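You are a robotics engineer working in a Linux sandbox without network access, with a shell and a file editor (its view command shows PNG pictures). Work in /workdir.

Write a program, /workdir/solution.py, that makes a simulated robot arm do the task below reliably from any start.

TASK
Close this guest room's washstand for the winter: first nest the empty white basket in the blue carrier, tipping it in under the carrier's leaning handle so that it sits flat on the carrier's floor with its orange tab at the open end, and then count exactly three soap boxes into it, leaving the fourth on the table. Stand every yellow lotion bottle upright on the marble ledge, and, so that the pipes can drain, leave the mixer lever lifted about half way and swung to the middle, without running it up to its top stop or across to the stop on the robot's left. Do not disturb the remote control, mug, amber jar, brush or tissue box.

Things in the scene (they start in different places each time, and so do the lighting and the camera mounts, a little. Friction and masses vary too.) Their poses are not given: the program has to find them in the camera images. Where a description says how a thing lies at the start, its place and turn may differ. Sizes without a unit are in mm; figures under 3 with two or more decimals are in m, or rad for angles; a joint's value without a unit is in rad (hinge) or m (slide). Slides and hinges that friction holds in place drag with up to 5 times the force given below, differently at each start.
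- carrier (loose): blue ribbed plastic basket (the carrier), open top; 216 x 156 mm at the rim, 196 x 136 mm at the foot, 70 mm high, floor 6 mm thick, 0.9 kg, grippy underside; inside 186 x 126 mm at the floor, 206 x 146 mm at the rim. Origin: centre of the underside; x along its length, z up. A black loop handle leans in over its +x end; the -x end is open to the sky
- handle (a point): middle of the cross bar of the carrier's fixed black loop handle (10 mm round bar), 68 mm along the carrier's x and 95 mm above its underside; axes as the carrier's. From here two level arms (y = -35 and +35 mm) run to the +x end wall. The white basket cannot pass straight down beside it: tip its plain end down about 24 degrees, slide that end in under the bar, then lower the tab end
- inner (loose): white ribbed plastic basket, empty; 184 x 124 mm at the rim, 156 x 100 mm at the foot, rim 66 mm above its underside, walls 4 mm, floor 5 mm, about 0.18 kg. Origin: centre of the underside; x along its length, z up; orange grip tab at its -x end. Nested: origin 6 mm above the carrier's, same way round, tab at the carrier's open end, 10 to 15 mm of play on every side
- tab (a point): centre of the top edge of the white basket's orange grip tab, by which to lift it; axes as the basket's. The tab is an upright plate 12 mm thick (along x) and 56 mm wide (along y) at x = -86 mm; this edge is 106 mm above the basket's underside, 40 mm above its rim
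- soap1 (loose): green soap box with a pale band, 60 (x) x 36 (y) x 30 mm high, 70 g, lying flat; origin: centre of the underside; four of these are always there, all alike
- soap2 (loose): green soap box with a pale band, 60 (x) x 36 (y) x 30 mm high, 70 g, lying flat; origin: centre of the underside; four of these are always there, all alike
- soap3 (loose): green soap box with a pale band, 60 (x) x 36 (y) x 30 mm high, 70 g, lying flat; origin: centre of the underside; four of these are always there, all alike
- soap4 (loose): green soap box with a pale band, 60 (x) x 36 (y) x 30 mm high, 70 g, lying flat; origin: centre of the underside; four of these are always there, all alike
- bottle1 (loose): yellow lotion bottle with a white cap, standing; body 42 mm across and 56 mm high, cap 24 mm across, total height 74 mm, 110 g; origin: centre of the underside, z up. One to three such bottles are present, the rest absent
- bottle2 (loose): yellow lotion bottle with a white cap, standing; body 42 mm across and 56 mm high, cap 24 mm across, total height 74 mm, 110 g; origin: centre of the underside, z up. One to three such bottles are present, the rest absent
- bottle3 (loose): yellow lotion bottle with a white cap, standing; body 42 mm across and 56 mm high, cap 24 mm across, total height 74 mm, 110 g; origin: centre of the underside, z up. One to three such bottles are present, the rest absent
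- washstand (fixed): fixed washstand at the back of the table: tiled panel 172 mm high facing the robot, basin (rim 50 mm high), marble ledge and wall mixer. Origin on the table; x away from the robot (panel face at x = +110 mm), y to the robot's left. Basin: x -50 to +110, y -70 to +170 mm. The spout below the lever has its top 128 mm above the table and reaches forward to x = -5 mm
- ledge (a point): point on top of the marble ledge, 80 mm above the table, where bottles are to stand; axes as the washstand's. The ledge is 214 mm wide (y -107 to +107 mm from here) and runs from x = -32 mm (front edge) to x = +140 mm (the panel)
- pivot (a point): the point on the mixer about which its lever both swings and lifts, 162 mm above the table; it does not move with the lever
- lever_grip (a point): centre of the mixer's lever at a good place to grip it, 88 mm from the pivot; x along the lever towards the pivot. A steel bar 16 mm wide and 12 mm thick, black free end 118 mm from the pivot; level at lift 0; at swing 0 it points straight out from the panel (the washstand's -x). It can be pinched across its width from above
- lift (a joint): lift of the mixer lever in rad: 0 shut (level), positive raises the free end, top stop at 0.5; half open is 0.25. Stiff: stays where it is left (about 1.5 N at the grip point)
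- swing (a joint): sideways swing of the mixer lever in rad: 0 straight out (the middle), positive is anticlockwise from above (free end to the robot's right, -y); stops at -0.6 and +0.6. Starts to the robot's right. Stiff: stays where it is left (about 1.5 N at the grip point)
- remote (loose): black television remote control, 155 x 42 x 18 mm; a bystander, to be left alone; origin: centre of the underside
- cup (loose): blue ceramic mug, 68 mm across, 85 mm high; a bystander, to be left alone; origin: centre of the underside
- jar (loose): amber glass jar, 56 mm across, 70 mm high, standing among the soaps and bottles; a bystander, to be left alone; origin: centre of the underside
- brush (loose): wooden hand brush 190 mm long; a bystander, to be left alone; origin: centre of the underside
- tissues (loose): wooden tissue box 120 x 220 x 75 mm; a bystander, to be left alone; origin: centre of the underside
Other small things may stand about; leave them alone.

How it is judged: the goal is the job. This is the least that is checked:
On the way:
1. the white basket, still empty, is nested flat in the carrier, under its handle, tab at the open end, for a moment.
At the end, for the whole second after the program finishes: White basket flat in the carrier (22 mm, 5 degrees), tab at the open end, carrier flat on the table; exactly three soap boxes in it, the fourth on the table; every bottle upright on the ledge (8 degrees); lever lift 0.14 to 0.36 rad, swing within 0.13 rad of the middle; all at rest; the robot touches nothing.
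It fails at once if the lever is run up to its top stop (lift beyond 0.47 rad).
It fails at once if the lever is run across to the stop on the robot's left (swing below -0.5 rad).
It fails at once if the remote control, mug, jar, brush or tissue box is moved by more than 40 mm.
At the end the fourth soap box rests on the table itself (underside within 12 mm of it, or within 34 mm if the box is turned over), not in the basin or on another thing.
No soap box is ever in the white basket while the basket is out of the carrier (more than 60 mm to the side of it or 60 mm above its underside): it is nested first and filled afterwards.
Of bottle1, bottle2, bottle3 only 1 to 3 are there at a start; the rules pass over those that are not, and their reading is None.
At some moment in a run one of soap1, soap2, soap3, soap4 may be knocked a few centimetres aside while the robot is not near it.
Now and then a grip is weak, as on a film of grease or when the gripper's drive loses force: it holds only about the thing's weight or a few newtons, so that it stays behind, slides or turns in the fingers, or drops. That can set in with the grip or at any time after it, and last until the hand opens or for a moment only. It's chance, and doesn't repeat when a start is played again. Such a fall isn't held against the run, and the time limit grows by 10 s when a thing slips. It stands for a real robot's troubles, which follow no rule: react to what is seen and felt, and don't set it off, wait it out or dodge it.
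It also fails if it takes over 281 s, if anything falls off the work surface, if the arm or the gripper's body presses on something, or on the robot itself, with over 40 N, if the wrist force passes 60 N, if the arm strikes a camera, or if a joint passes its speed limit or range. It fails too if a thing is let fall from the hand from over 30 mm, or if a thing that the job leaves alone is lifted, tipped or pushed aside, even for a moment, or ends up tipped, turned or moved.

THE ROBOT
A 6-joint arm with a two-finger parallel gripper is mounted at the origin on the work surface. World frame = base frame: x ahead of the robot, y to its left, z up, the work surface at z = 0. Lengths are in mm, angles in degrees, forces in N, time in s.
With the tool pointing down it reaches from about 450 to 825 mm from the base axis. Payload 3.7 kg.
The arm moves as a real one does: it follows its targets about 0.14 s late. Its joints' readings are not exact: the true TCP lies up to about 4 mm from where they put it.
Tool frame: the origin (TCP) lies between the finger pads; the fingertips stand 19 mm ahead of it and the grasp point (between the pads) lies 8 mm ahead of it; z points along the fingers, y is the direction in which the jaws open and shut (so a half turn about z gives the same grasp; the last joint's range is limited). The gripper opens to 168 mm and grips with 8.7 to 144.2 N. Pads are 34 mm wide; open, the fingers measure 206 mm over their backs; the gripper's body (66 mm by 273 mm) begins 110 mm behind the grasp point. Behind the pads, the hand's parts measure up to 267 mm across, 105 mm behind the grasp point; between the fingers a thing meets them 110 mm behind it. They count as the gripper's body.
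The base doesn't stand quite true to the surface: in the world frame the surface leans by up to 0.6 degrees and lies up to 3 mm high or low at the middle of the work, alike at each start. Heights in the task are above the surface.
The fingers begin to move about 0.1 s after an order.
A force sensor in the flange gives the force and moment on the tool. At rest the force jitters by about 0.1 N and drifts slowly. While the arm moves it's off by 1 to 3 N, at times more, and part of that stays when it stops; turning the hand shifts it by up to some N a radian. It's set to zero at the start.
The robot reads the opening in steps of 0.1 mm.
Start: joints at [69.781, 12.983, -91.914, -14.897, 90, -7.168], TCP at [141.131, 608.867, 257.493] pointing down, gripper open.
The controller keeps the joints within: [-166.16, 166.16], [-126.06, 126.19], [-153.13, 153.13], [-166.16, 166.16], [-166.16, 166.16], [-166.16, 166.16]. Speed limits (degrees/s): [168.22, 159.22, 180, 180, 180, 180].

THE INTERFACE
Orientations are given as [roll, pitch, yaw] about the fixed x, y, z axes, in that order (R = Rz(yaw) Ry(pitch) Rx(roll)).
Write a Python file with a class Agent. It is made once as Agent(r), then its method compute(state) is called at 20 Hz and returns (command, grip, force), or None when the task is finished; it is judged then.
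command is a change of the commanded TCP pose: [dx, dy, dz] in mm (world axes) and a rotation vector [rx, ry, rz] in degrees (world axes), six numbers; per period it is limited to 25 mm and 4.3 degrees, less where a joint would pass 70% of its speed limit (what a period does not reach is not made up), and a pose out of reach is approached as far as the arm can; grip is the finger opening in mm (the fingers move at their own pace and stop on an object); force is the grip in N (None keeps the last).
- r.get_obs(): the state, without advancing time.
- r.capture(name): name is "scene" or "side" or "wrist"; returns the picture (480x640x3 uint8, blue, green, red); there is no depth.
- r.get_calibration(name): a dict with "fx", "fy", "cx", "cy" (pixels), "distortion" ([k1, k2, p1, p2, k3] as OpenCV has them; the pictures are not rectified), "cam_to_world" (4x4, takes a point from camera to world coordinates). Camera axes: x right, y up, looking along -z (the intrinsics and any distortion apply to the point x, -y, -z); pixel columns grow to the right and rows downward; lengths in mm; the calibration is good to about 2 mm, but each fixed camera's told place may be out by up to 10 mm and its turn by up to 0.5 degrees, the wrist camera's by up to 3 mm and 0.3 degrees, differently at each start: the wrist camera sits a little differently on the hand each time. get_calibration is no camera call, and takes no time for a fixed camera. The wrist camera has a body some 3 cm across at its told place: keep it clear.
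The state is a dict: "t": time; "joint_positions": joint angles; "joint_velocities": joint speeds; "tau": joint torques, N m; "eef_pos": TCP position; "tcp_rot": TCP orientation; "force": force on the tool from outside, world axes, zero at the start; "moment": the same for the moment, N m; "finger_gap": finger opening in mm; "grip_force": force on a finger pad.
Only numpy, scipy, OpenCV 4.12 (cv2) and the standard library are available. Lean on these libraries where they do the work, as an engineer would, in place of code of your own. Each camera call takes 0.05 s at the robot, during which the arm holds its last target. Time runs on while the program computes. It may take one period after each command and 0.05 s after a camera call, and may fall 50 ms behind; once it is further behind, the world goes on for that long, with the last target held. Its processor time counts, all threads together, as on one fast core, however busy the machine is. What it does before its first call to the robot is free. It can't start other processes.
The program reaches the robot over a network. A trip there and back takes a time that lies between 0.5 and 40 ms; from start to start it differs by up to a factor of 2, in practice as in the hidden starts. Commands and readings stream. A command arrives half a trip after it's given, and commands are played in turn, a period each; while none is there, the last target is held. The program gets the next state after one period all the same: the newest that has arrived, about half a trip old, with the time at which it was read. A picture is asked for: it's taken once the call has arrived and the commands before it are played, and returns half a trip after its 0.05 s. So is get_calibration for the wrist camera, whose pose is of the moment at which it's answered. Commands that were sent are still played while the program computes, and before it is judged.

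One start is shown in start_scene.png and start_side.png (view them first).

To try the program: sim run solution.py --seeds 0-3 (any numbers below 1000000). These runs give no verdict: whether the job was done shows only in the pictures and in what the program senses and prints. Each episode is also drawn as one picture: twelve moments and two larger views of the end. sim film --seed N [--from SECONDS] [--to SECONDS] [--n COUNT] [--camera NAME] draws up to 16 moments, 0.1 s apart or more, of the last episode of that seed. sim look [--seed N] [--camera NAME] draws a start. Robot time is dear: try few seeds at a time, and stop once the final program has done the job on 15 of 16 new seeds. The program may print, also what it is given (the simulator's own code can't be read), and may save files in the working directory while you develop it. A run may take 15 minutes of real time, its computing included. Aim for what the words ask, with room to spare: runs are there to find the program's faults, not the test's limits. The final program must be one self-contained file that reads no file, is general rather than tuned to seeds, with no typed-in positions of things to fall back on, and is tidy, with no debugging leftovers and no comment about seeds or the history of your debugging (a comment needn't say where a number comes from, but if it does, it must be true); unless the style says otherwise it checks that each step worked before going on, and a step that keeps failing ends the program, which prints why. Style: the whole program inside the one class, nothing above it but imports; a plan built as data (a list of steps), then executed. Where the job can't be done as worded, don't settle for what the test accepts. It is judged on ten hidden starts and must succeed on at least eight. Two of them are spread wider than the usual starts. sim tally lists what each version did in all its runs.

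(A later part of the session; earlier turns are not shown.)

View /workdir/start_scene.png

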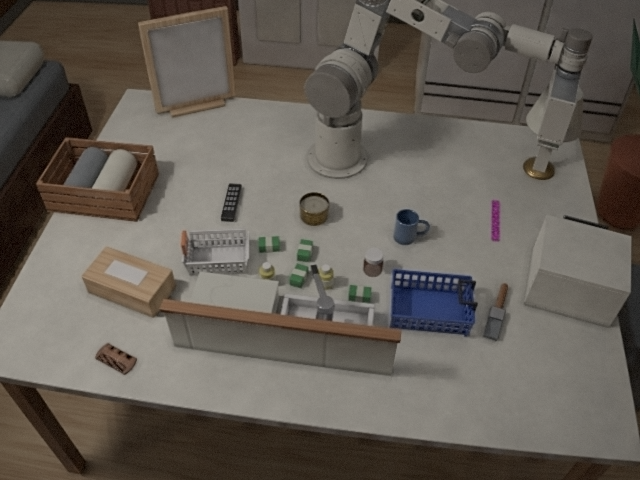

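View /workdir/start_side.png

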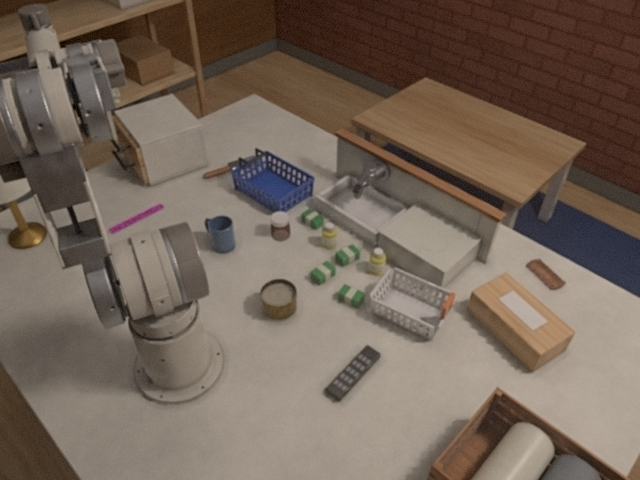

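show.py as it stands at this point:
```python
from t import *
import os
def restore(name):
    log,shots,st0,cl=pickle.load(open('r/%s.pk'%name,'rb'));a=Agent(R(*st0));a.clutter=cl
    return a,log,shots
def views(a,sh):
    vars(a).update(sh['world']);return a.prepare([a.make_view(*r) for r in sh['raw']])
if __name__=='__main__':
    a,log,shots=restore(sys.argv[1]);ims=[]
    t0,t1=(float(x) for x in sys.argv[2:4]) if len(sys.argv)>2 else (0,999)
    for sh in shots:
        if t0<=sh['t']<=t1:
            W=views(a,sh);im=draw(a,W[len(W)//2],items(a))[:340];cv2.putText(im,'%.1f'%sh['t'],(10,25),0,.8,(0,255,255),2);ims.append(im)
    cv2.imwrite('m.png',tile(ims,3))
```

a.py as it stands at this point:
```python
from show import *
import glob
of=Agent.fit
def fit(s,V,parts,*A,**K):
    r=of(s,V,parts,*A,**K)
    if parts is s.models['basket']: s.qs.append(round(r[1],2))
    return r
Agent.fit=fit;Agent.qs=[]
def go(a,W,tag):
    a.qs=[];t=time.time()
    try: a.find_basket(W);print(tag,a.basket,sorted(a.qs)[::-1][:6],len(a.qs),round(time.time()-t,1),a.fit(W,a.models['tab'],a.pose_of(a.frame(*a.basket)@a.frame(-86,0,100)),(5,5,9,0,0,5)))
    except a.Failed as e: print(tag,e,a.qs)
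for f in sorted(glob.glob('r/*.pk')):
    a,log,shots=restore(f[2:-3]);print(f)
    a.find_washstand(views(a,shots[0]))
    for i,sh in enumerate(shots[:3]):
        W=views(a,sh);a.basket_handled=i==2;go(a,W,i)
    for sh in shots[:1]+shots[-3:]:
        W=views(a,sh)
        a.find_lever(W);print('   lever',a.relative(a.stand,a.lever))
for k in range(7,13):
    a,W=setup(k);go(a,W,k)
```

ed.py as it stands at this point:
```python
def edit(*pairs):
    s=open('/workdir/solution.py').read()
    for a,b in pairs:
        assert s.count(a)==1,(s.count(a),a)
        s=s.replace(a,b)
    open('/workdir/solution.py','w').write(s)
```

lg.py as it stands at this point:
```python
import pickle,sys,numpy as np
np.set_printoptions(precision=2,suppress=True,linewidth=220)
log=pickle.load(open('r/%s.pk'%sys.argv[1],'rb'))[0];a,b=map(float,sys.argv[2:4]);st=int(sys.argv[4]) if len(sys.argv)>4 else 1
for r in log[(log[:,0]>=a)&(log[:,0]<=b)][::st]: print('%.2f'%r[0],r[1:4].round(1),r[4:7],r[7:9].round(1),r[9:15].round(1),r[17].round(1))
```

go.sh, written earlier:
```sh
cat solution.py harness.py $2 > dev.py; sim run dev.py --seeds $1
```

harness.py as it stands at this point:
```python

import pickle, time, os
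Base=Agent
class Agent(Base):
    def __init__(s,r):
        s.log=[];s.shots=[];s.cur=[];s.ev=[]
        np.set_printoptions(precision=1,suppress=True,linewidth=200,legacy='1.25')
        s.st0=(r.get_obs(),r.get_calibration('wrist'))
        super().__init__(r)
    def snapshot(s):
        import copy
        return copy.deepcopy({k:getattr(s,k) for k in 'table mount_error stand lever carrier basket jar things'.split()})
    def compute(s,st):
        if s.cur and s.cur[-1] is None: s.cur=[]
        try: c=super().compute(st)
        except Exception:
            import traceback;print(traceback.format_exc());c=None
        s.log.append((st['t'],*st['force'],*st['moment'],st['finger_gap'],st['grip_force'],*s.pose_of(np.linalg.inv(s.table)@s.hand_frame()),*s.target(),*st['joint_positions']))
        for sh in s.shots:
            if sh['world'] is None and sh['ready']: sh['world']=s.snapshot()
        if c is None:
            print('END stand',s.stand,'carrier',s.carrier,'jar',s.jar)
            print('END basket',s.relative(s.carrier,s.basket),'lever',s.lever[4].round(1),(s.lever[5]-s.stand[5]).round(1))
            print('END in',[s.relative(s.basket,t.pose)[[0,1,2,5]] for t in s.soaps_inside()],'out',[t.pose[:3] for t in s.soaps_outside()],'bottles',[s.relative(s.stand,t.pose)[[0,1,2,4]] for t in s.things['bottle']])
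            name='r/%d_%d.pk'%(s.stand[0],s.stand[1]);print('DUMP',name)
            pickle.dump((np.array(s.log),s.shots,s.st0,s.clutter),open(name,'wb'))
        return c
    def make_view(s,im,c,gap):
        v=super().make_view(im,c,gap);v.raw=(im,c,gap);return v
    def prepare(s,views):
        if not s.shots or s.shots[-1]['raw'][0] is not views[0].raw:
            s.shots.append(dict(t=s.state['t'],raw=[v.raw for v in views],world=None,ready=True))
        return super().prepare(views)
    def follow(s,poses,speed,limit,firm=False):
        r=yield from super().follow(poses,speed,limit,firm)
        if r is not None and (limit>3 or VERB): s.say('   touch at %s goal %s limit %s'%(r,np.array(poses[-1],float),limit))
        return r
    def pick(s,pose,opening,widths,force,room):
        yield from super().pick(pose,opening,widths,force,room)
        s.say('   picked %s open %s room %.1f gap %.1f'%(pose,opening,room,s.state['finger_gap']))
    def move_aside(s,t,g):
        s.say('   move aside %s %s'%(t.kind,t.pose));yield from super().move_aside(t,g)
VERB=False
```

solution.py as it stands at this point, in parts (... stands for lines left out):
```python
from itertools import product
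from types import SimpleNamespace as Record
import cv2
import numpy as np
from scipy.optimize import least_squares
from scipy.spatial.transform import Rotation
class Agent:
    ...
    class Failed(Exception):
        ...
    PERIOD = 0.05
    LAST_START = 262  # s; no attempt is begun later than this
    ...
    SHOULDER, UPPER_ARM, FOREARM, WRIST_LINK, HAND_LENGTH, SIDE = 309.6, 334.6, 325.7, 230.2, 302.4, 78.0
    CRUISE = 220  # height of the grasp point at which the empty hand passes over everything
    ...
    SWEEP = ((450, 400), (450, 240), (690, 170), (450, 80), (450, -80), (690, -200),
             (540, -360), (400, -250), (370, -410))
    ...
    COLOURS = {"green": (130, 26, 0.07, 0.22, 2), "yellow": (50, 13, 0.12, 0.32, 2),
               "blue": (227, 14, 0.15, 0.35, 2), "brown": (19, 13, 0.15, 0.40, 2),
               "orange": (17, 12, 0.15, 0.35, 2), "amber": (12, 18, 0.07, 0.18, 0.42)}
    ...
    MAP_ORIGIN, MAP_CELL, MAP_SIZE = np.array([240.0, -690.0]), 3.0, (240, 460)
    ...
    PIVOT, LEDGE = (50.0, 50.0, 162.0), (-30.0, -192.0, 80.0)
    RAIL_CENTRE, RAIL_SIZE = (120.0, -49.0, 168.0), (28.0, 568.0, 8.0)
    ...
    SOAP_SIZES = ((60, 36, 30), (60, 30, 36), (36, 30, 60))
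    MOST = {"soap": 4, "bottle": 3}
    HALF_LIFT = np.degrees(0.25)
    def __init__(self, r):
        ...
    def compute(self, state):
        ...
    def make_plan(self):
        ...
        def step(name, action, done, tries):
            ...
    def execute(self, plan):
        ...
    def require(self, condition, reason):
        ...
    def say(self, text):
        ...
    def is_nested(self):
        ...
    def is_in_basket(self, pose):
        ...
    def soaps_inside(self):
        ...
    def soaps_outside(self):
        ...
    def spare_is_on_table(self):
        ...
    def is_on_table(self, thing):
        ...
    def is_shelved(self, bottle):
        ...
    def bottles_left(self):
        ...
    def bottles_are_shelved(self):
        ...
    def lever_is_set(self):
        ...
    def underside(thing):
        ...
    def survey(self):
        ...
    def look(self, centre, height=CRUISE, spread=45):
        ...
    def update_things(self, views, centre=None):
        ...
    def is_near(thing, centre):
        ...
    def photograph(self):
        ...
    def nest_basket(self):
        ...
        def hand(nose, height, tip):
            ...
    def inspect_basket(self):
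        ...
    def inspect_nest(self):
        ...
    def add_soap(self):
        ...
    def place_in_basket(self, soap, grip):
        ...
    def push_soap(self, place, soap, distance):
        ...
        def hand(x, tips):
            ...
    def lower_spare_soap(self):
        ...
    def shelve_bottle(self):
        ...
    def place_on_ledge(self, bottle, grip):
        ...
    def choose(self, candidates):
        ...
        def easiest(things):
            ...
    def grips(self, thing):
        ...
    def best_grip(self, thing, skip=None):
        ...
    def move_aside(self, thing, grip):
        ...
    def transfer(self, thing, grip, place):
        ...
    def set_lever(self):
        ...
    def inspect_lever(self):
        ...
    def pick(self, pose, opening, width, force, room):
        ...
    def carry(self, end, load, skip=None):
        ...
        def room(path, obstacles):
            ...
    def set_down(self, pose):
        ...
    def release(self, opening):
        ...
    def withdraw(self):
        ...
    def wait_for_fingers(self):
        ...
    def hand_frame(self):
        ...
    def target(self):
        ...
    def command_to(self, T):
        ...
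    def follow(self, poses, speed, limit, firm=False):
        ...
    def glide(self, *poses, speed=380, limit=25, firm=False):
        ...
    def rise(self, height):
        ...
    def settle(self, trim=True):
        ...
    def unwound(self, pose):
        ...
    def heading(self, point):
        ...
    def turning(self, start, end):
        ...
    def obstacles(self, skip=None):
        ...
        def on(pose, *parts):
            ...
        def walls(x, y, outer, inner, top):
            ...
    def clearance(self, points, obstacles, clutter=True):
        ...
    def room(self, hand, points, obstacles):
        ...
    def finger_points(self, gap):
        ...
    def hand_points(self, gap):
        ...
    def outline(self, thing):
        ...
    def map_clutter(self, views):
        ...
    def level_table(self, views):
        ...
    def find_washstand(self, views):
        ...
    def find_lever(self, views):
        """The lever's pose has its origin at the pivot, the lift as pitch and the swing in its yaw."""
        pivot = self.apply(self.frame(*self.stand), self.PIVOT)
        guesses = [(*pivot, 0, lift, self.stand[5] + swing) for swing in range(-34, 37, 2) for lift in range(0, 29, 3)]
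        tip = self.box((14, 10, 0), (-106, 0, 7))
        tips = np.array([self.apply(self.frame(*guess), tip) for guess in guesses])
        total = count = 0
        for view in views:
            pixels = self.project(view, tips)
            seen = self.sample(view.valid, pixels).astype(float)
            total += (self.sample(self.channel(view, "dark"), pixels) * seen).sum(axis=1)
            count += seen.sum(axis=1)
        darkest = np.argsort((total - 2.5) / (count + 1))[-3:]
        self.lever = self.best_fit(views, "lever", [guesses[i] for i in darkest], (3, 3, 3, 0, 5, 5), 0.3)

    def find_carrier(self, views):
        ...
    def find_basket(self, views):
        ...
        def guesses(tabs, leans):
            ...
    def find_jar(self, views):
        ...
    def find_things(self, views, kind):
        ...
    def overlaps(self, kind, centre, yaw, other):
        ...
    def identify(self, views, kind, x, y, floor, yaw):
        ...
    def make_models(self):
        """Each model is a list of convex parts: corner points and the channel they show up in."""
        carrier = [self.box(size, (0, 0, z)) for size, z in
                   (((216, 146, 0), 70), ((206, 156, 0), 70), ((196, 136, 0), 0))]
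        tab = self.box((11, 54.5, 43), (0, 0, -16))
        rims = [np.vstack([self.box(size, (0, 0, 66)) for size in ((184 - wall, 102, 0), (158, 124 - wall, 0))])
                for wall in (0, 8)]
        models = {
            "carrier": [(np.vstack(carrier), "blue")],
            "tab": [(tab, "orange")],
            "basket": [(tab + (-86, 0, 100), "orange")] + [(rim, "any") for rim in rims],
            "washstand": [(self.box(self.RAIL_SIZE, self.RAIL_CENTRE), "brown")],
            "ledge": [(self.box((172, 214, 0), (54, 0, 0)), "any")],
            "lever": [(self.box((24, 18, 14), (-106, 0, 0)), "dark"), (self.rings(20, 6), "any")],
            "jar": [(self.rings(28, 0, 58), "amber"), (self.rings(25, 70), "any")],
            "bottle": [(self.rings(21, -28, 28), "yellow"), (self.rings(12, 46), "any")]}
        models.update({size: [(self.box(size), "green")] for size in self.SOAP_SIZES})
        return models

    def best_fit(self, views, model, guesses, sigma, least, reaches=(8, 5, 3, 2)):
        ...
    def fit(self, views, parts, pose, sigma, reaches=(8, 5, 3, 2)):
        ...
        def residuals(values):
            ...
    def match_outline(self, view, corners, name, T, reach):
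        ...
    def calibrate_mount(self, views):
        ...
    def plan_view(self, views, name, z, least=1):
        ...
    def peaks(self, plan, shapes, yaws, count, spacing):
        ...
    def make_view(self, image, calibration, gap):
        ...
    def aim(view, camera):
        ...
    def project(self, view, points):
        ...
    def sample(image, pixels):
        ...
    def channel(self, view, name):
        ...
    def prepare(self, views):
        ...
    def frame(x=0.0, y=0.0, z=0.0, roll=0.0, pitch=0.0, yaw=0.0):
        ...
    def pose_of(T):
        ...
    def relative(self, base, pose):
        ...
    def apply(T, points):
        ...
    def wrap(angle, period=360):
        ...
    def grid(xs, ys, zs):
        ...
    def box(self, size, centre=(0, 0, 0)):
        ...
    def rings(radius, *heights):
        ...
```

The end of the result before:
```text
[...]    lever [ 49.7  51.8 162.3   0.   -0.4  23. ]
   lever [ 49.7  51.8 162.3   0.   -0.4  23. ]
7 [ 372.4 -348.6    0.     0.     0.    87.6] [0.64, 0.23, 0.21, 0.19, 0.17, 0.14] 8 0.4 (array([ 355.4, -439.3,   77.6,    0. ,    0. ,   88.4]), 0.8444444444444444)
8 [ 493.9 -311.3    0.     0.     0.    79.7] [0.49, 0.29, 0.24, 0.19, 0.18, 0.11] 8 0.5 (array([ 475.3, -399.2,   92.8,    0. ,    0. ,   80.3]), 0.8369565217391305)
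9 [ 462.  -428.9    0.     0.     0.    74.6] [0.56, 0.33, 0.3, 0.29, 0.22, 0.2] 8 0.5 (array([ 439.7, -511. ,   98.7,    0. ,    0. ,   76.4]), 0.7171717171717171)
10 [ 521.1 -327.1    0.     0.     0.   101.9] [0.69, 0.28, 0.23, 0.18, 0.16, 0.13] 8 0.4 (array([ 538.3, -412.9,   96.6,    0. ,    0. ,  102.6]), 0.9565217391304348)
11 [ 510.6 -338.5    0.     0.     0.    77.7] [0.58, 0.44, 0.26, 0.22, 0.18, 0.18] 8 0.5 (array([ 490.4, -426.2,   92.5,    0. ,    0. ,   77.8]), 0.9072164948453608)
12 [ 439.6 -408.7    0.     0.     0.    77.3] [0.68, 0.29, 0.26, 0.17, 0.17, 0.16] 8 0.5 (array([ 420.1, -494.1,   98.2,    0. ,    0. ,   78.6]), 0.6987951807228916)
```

```bash
cd /workdir; cat > a.py <<'E'
from show import *
import glob
ims=[];D=[]
for f in ['669_-9','663_92','655_77','669_11']:
    a,log,shots=restore(f)
    for sh in shots[:1]+shots[-3:]:
        W=views(a,sh);a.find_lever(W);D.append((a,W,a.lever.copy()))
        if len(W)==2 and f in('669_-9','663_92'):
          for v in W:
            u=(a.project(v,a.apply(a.frame(*a.lever),(-55,0,0)))*4).astype(int)
            ims.append(draw(a,v,[(a.models['lever'],a.lever)],4)[max(u[1]-400,0):][:800,u[0]-230:u[0]+230])
cv2.imwrite('m.png',tile(ims,4))
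for L,w,h,bar in [(24,18,14,0),(24,17,13,0),(24,16,12,0),(22,17,13,0),(24,17,13,1),(24,18,14,1),(24,17,0,0),(24,17,0,1),(24,18,0,1)]:
  for sz in (0,3):
    m=[(a.box((L,w,h),(-118+L/2,0,0 if h else 6.5)),'dark'),(a.rings(20,6),'any')]+[(a.grid((-90,-25),(y,),(6,)),'any') for y in (-8,8)]*bar
    r=[a.fit(W,m,np.r_[p[:2],162,p[3:]],(3,3,sz,0,5,5)) for a,W,p in D]
    P=np.array([x[0] for x in r]);print(L,w,h,bar,sz,P[:,4].reshape(4,4).T.ravel(),np.mean([x[1] for x in r]).round(2))
E
python3 a.py
```

View /workdir/m.png

```text
24 18 14 0 0 [ 1.4  0.   0.6  0.6 -0.1 -0.1 -1.6 -1.9 11.5 12.8 16.4 14.8 14.5 13.6 16.3 16.6] 0.61
24 18 14 0 3 [-0.2  0.2  0.1  1.  -1.5  1.3 -1.2 -1.1 10.1 12.8 16.1 14.8 14.3 12.5 14.6 17.5] 0.61
24 17 13 0 0 [-0.1 -0.1  0.2  0.3 -0.1  0.4 -0.2 -0.1 13.1 14.  16.4 16.2 13.8 13.8 15.8 16.4] 0.69
24 17 13 0 3 [-0.6  0.  -0.2  0.8 -1.4  1.2  0.2  0.5 11.6 14.  16.2 16.2 13.4 12.8 13.9 17.5] 0.69
24 16 12 0 0 [ 0.  -0.1  0.3  0.3  0.4  0.9  0.7  0.8 14.3 15.  16.8 17.  13.6 14.2 16.3 16.3] 0.72
24 16 12 0 3 [-0.4  0.2  0.   0.6 -0.9  1.6  1.1  1.6 12.8 14.9 16.6 17.  13.4 13.  14.6 17.2] 0.72
22 17 13 0 0 [-0.  -0.2 -0.2 -0.2  0.4  0.8  0.2  0.5 13.1 14.  16.4 16.3 13.8 13.9 15.7 16.4] 0.68
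22 17 13 0 3 [-0.4 -0.1 -0.7  0.2 -1.   1.7  0.7  1.1 11.4 14.1 16.2 16.2 13.6 13.2 14.1 17.4] 0.69
24 17 13 1 0 [-1.8 -0.3  0.1 -0.7 -3.3 -0.6 -1.3 -3.1 11.3 11.2 15.5 16.  13.  13.9 15.6 16.5] 0.64
24 17 13 1 3 [-1.9 -0.3 -0.5 -0.5 -3.9  0.6 -0.5 -1.4 10.5 11.9 15.5 15.8 15.3 13.6 16.9 17.3] 0.63
24 18 14 1 0 [-2.  -0.3  0.1 -0.5 -3.6 -2.  -1.6 -3.2 11.  10.7 14.6 13.9 12.1 13.9 15.6 16.6] 0.62
24 18 14 1 3 [-2.2 -0.3 -0.4  0.3 -4.4 -1.6 -1.1 -1.9 10.1 11.4 14.7 14.4 13.3 12.8 16.7 17.4] 0.65
24 17 0 0 0 [-1.6 -0.7 -1.5 -1.7 -1.7 -0.2 -0.4 -0.4 11.  13.5 12.4 13.1  9.8 13.4 15.7 15.6] 0.64
24 17 0 0 3 [-1.8  1.2 -1.8 -1.1 -2.4  0.6  0.1  0.2  9.4 13.6 12.3 13.2  9.6  9.4 14.3 16.5] 0.65
24 17 0 1 0 [-2.2 -0.7 -0.9 -1.3 -3.5 -0.8 -1.4 -3.  10.8 11.4 11.7 12.4 10.2 14.  15.4 13.8] 0.65
24 17 0 1 3 [-2.1 -0.9 -2.1 -1.3 -4.3 -1.1 -0.7 -1.7  9.6 12.3 12.1 12.8 10.  11.5 16.1 15.4] 0.66
24 18 0 1 0 [-2.3 -0.8 -1.  -1.6 -3.5 -3.1 -1.2 -3.1 11.1 11.2 11.8 12.3 10.3 13.3 15.5 13.6] 0.64
24 18 0 1 3 [-2.3 -1.2 -2.2 -1.8 -4.2 -1.2 -0.6 -1.9  9.9 12.3 12.  13.2 10.1 10.6 12.5 14.9] 0.66
```

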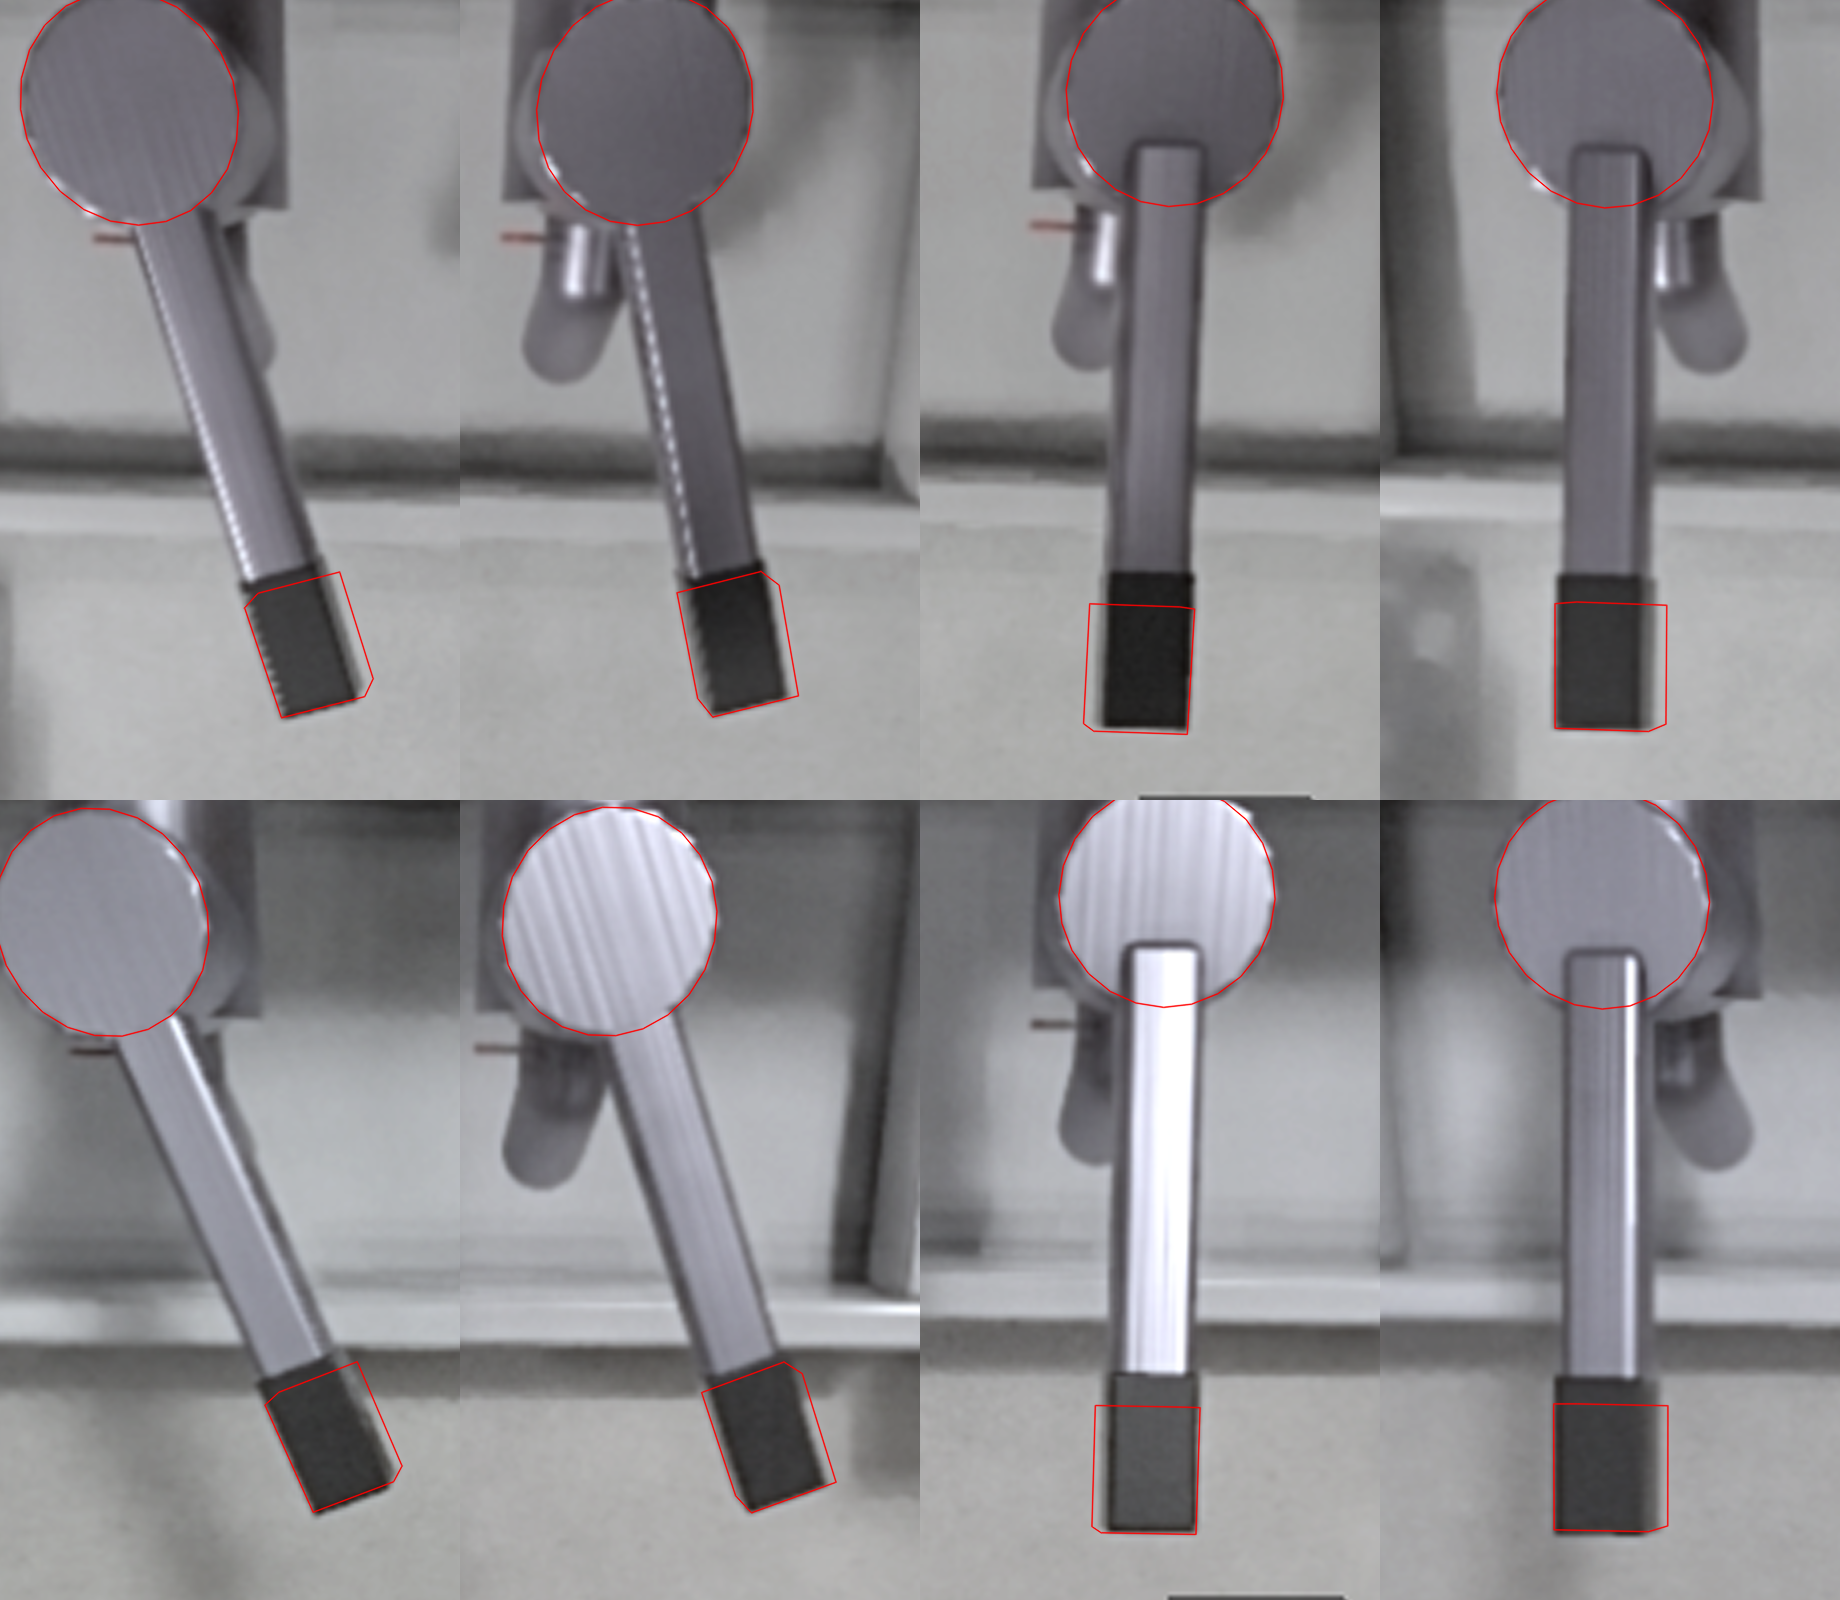

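```bash
cd /workdir; python3 - <<'E'
from ed import edit
edit(("self.box((24, 18, 14), (-106, 0, 0))","self.box((26, 16.5, 12), (-105, 0, 0))"),("(3, 3, 3, 0, 5, 5), 0.3","(3, 3, 0, 0, 5, 5), 0.3"))
h=open('harness.py').read()
h=h.replace("    def make_view(","""    def withdraw(s):
        yield from super().withdraw()
        pickle.dump((np.array(s.log),s.shots,s.st0,s.clutter),open('r/%d_%d.pk'%(s.stand[0],s.stand[1]),'wb'))
    def make_view(""").replace("s.say('   picked","VERB and s.say('   picked")
open('harness.py','w').write(h)
E
bash go.sh 20; bash go.sh 24-27
```

```text
seed 20: ran (151.95 s, 12.74 s of it while the program computed)
  peaks (forces smoothed over 0.04 s; joint_speed as a share of its limit): {'wrist_N': 23.45, 'joint_speed': 0.46}
  printed:
    /workdir/dev.py:114: UserWarning: Gimbal lock detected. Setting third angle to zero since it is not possible to uniquely determine all angles.
      return np.all(np.abs(self.relative(self.basket, pose)[:3]) < (85, 55, 75))
    /workdir/dev.py:131: UserWarning: Gimbal lock detected. Setting third angle to zero since it is not possible to uniquely determine all angles.
      x, y = self.relative(self.stand, bottle.pose)[:2] - self.LEDGE[:2]
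      13.6 s  survey the table: done
      35.7 s  nest the basket: done
      60.0 s  count soap 1 into the basket: done
      81.1 s  count soap 2 into the basket: done
     100.6 s  count soap 3 into the basket: done
     116.8 s  stand the bottles on the ledge: more to do
     119.7 s  stand the bottles on the ledge: it is no longer where it was
     122.1 s  stand the bottles on the ledge: done
     134.8 s  set the lever: done
     148.7 s  look the work over: done
     148.7 s  the job is done
    END stand [673.2  -3.7   0.    0.    0.   -1.8] carrier [493.1 325.    0.    0.    0.   91.2] jar [531.8  39.3   0.    0.    0.    0. ]
    END basket [ 8.3  2.9  6.   0.   0.  -0. ] lever 13.6 -0.9
    END in [array([ 56.8,   3. ,  21.3, -90.7]), array([-35.3,   0.7,  22.9,   1.1]), array([ 19.5,  -1.9,  31.3, -89.5])] out [array([524.2, -39. ,  15. ])] bottles [array([ -17.5, -253. ,  106. ,    0. ])]
    DUMP r/673_-3.pk
seed 20 drawn, picture: /workdir/pics/film_21_20.png
1 run
seed 24: ran (153.27 s, 17.18 s of it while the program computed)
  peaks (forces smoothed over 0.04 s; joint_speed as a share of its limit): {'wrist_N': 19.78, 'joint_speed': 0.51}
  printed:
      13.7 s  survey the table: done
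      36.0 s  nest the basket: done
      60.1 s  count soap 1 into the basket: done
      82.7 s  count soap 2 into the basket: done
     103.6 s  count soap 3 into the basket: more to do
     117.4 s  count soap 3 into the basket: only one soap is to be seen outside the basket
     134.9 s  count soap 3 into the basket: only one soap is to be seen outside the basket
     142.1 s  count soap 3 into the basket: there is no room for the fingers
     148.1 s  count soap 3 into the basket: it is no longer where it was
     151.1 s  stopping: cannot count soap 3 into the basket, 5 tries were not enough
    END stand [684.3  27.    0.    0.    0.   -0.5] carrier [550.7 362.3   0.    0.    0.   90.7] jar [526.5 -35.9   0.    0.    0.    0. ]
    END basket [ 6.8  0.6  6.   0.   0.  -0. ] lever -0.6 22.6
    END in [array([-35.3,  -0.2,  28.1,  -0. ]), array([ 19.1,   0.3,  30. , -89.4]), array([ 46.4,   1.2,  27.6, -89.1])] out [array([560. ,  65.2,  15. ])] bottles [array([-297.1,  198.6,   28. ,    0. ]), array([-129.8,   -2.6,   28. ,    0. ])]
    DUMP r/684_27.pk
seed 25: ran (157.79 s, 14.67 s of it while the program computed)
  peaks (forces smoothed over 0.04 s; joint_speed as a share of its limit): {'wrist_N': 24.26, 'joint_speed': 0.48}
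  printed:
      13.7 s  survey the table: done
      36.5 s  nest the basket: done
      60.7 s  count soap 1 into the basket: done
      82.0 s  count soap 2 into the basket: done
     101.6 s  count soap 3 into the basket: more to do
     115.1 s  count soap 3 into the basket: only one soap is to be seen outside the basket
     132.2 s  count soap 3 into the basket: only one soap is to be seen outside the basket
     149.1 s  count soap 3 into the basket: only one soap is to be seen outside the basket
     153.3 s  count soap 3 into the basket: only one soap is to be seen outside the basket
     156.1 s  stopping: cannot count soap 3 into the basket, 5 tries were not enough
    END stand [665.9 -49.8   0.    0.    0.    4.2] carrier [446.7 412.7   0.    0.    0.   85.9] jar [ 396.3 -256.5    0.     0.     0.     0. ]
    END basket [7.8 2.  6.  0.  0.  0.1] lever -0.5 16.8
    END in [array([ 56.5,   1.1,  25. , -90.5]), array([-34.5,  -2.8,  24.6,   0.3]), array([ 18.6,  -0.5,  30.2, -90.6])] out [array([532.5, -22.2,  15. ])] bottles [array([-281.3,  -96. ,   28. ,    0. ]), array([-148.5,  154.8,   28. ,    0. ])]
    DUMP r/665_-49.pk
seed 26: ran (181.52 s, 16.82 s of it while the program computed)
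  peaks (forces smoothed over 0.04 s; joint_speed as a share of its limit): {'wrist_N': 24.27, 'joint_speed': 0.5}
  printed:
      13.7 s  survey the table: done
      36.2 s  nest the basket: done
      58.9 s  count soap 1 into the basket: done
      78.5 s  count soap 2 into the basket: done
      95.3 s  count soap 3 into the basket: done
     111.8 s  stand the bottles on the ledge: done
     123.6 s  set the lever: done
     137.2 s  look the work over: done
     150.9 s  count soap 3 into the basket: only one soap is to be seen outside the basket
     167.7 s  count soap 3 into the basket: only one soap is to be seen outside the basket
     171.6 s  count soap 3 into the basket: only one soap is to be seen outside the basket
     174.3 s  count soap 3 into the basket: only one soap is to be seen outside the basket
     176.9 s  count soap 3 into the basket: only one soap is to be seen outside the basket
     179.7 s  stopping: cannot count soap 3 into the basket, 5 tries were not enough
    END stand [679.9 -34.9   0.    0.    0.   -1.2] carrier [467.6 346.7   0.    0.    0.   97.7] jar [ 542.1 -148.2    0.     0.     0.     0. ]
    END basket [5.9 3.8 6.  0.  0.  2.1] lever 12.9 -1.2
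    END in [array([  37.7,   14.4,   19.6, -103.1]), array([  6.4,   5.1,  51. , -89.9])] out [array([463.8, 306.9,  87.3]), array([541.7, 131.6,  15. ])] bottles [array([ -15.5, -253.7,  105.6,    0. ])]
    DUMP r/679_-34.pk
seed 27: ran (86.06 s, 9.85 s of it while the program computed)
  peaks (forces smoothed over 0.04 s; joint_speed as a share of its limit): {'wrist_N': 26.62, 'joint_speed': 0.45}
  printed:
      13.7 s  survey the table: done
      35.8 s  nest the basket: done
      43.0 s     touch at [546.9 141.9  51.6  -0.    0.1  23.4] goal [547.1 141.8  21.    0.    0.   23.4] limit 5
      43.0 s  count soap 1 into the basket: the fingers met something on the way down
      52.4 s     touch at [547.1 141.7  51.6  -0.1   0.1  23.4] goal [547.3 141.8  21.    0.    0.   23.4] limit 5
      52.4 s  count soap 1 into the basket: the fingers met something on the way down
      61.8 s     touch at [547.1 141.8  51.6  -0.1   0.1  23.3] goal [547.4 141.9  21.    0.    0.   23.3] limit 5
      61.8 s  count soap 1 into the basket: the fingers met something on the way down
      71.3 s     touch at [547.2 141.7  51.6  -0.1   0.1  23.3] goal [547.4 141.8  21.    0.    0.   23.4] limit 5
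      71.3 s  count soap 1 into the basket: the fingers met something on the way down
      80.7 s     touch at [547.2 141.7  51.6  -0.1   0.1  23.4] goal [547.4 141.8  21.    0.    0.   23.4] limit 5
      80.7 s  count soap 1 into the basket: the fingers met something on the way down
      84.1 s  stopping: cannot count soap 1 into the basket, 5 tries were not enough
    END stand [669.7  -2.8   0.    0.    0.   -2.5] carrier [530.1 315.    0.    0.    0.   84.6] jar [446.9  64.9   0.    0.    0.    0. ]
    END basket [3.2 0.7 6.  0.  0.  0.2] lever 19.2 28.4
    END in [] out [array([547.3, 141.8,  15. ]), array([560. ,  34.2,  15. ]), array([538.8, -47.1,  15. ]), array([449.3, -78.7,  15. ])] bottles [array([-273.7,  150.7,   28. ,    0. ]), array([-147.3, -145.8,   28. ,    0. ])]
    DUMP r/669_-2.pk
seed 24 drawn, picture: /workdir/pics/film_25_24.png
seed 25 drawn, picture: /workdir/pics/film_25_25.png
seed 26 drawn, picture: /workdir/pics/film_25_26.png
seed 27 drawn, picture: /workdir/pics/film_25_27.png
4 run
```

```bash
cd /workdir; python3 show.py 669_-2 0 53; mv m.png m2.png; python3 lg.py 669_-2 42.6 43.4; cat > a.py <<'E'
from show import *
ims=[]
for f,t0,t1 in [('684_27',100,120),('665_-49',100,116),('679_-34',94,96),('679_-34',136,152),('673_-3',116,120)]:
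    a,log,shots=restore(f)
    for sh in shots:
      if t0<sh['t']<t1:
        W=views(a,sh);print(f,sh['t'],len(W),[(t.size[1],a.relative(a.basket,t.pose)[[0,1,2,5]].round().tolist(),round(t.quality,2)) for t in a.things['soap']], [(t.pose,t.quality) for t in a.things['bottle']])
        d=[np.linalg.norm(v.camera[:2,3]-a.basket[:2]) for v in W];v=W[np.argmin(d)]
        u=(a.project(v,a.basket[:3])*2.5).astype(int)
        ims.append(cv2.resize(draw(a,v,items(a),2.5)[max(u[1]-220,0):][:440,max(u[0]-300,0):][:,:600] if f!='673_-3' else draw(a,v,items(a)),(600,440)))
cv2.imwrite('m.png',tile(ims,3))
E
python3 a.py
```

View /workdir/m.png

View /workdir/m2.png

```text
42.60 [-0.8 -0.7  0.4] [-0.03  0.   -0.01] [52.  0.] [546.1 142.2  75.    0.1   0.2  23.4] 65.0
42.65 [-1.5 -1.1 -0.7] [-0.04  0.   -0.01] [52.  0.] [545.8 142.1  71.4   0.1   0.2  23.4] 62.0
42.70 [-1.2 -1.2 -0.4] [-0.04 -0.   -0.01] [52.  0.] [545.8 142.1  68.2   0.1   0.3  23.4] 59.0
42.75 [-2.3 -1.5  0.3] [-0.03 -0.   -0.01] [52.  0.] [545.8 142.1  65.3   0.1   0.3  23.4] 56.0
42.80 [-1.8 -1.1 -0.3] [-0.03 -0.01 -0.01] [52.  0.] [546.  142.1  62.5   0.1   0.2  23.4] 53.0
42.85 [-1.5 -1.3  0.5] [-0.04 -0.   -0.  ] [52.  0.] [546.1 142.1  59.7   0.1   0.2  23.4] 50.0
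42.90 [-1.5 -1.5 -0.7] [-0.04 -0.01 -0.01] [52.  0.] [546.2 142.1  56.9   0.1   0.2  23.4] 47.0
42.95 [-3.2 -1.   1. ] [-0.32 -0.03 -0.07] [52.  0.] [546.3 142.   54.    0.1   0.2  23.4] 44.0
43.00 [-6.1 -0.8 13.5] [-1.51 -0.25 -0.43] [52.  0.] [546.9 141.9  51.6  -0.    0.1  23.4] 51.6
43.05 [-8.1 -1.8 20.9] [-2.35 -0.41 -0.68] [52.  0.] [548.1 141.4  49.8  -0.2  -0.   23.3] 51.6
43.10 [-9.1 -0.7 28. ] [-3.07 -0.71 -0.93] [52.  0.] [549.  140.9  47.9  -0.3  -0.1  23.3] 53.5
43.15 [-0.8  0.7 28.2] [-3.14 -2.14  0.26] [52.  0.] [548.5 140.5  47.2  -0.4   0.   23.3] 59.1
43.20 [ 3.2 -1.4 20. ] [-2.52 -2.12  0.46] [52.  0.] [548.6 140.6  48.8  -0.4   0.   23.4] 66.6
43.25 [ 2.3 -1.6 12.3] [-1.53 -1.4   0.3 ] [52.  0.] [548.2 140.8  50.8  -0.3   0.1  23.4] 74.1
43.30 [ 1.1 -0.8  3.8] [-0.75 -0.7   0.17] [52.  0.] [546.6 141.3  52.6  -0.1   0.3  23.4] 81.6
43.35 [-1.6 -0.9 -2.3] [ 0.02  0.06 -0.01] [52.  0.] [544.5 141.8  55.5   0.1   0.6  23.4] 89.1
43.40 [-2.6 -2.1 -2.7] [-0.03  0.08 -0.01] [52.  0.] [543.3 142.   60.7   0.2   0.7  23.4] 96.6
684_27 103.6167 2 [(36, [-35.0, -1.0, 28.0, -0.0], 0.68), (36, [-297.0, -5.0, 9.0, 74.0], 0.8), (36, [44.0, -1.0, 28.0, -89.0], 0.43)] [(array([389.5, 227.5,  28. ,   0. ,   0. ,   0.5]), 0.6777777777777778), (array([553.8,  21.8,  28. ,   0. ,   0. ,   0. ]), 0.46226415094339623)]
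684_27 117.3833 9 [(36, [-297.0, -5.0, 9.0, 74.0], 0.57), (36, [41.0, -1.0, 9.0, -90.0], 0.39), (36, [-34.0, -1.0, 29.0, -0.0], 0.43)] [(array([388.9, 228.6,  28. ,   0. ,   0. ,  28.5]), 0.6266666666666667), (array([553.6,  28.6,  28. ,   0. ,   0. ,   4.3]), 0.4988399071925754)]
665_-49 101.5833 2 [(36, [-34.0, -2.0, 28.0, 0.0], 0.68), (36, [42.0, -0.0, 43.0, -90.0], 0.47), (36, [-436.0, -116.0, 9.0, -34.0], 0.74)] [(array([506.8,  94.3,  28. ,   0. ,   0. ,   8.5]), 0.7053571428571429), (array([ 393.9, -167.6,   28. ,    0. ,    0. ,    0.8]), 0.7073170731707317)]
665_-49 115.075 9 [(36, [-436.0, -118.0, 9.0, -35.0], 0.63), (36, [43.0, -4.0, 50.0, -90.0], 0.46), (36, [-34.0, -3.0, 25.0, 1.0], 0.41)] [(array([506.5,  93.8,  28. ,   0. ,   0. ,  26. ]), 0.6113744075829384), (array([ 393.5, -168.6,   28. ,    0. ,    0. ,   -0.8]), 0.6329588014981273)]
679_-34 95.2583 2 [(36, [-231.0, -40.0, 9.0, 58.0], 0.74), (36, [-28.0, -0.0, 23.0, -0.0], 0.47), (36, [39.0, 14.0, 17.0, -103.0], 0.7), (36, [5.0, 8.0, 48.0, -90.0], 0.72)] [(array([ 556. , -228.6,   28. ,    0. ,    0. ,    0.1]), 0.6307692307692307)]
679_-34 137.15 9 [(36, [-230.0, -40.0, 9.0, 59.0], 0.57), (36, [37.0, 14.0, 22.0, -103.0], 0.42), (36, [2.0, 8.0, 44.0, -95.0], 0.38)] [(array([ 659.2, -288.3,  105.7,    0. ,    0. ,    0. ]), 0.6647727272727273)]
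679_-34 150.925 9 [(36, [-230.0, -39.0, 9.0, 58.0], 0.56), (36, [37.0, 13.0, 21.0, -103.0], 0.41), (36, [2.0, 8.0, 43.0, -95.0], 0.41)] [(array([ 659.2, -288.2,  105.4,    0. ,    0. ,    0. ]), 0.6629213483146067)]
673_-3 116.825 2 [(36, [-373.0, -23.0, 9.0, 73.0], 0.79), (36, [56.0, 2.0, 25.0, -89.0], 0.44), (36, [20.0, -1.0, 31.0, -90.0], 0.54), (36, [-35.0, 1.0, 23.0, 0.0], 0.8)] [(array([ 648.8, -255.9,  102.5,    0. ,    0. ,    0. ]), 0.7988165680473372), (array([292.5, -23.7,  21. ,   0. ,  90. , 139.8]), 0.3375)]
673_-3 119.6917 2 [(36, [-372.0, -24.0, 9.0, 73.0], 0.77), (36, [56.0, 2.0, 25.0, -89.0], 0.44), (36, [20.0, -1.0, 31.0, -90.0], 0.54), (36, [-35.0, 1.0, 23.0, 0.0], 0.8)] [(array([ 648.8, -255.9,  102.5,    0. ,    0. ,    0. ]), 0.7988165680473372)]
```

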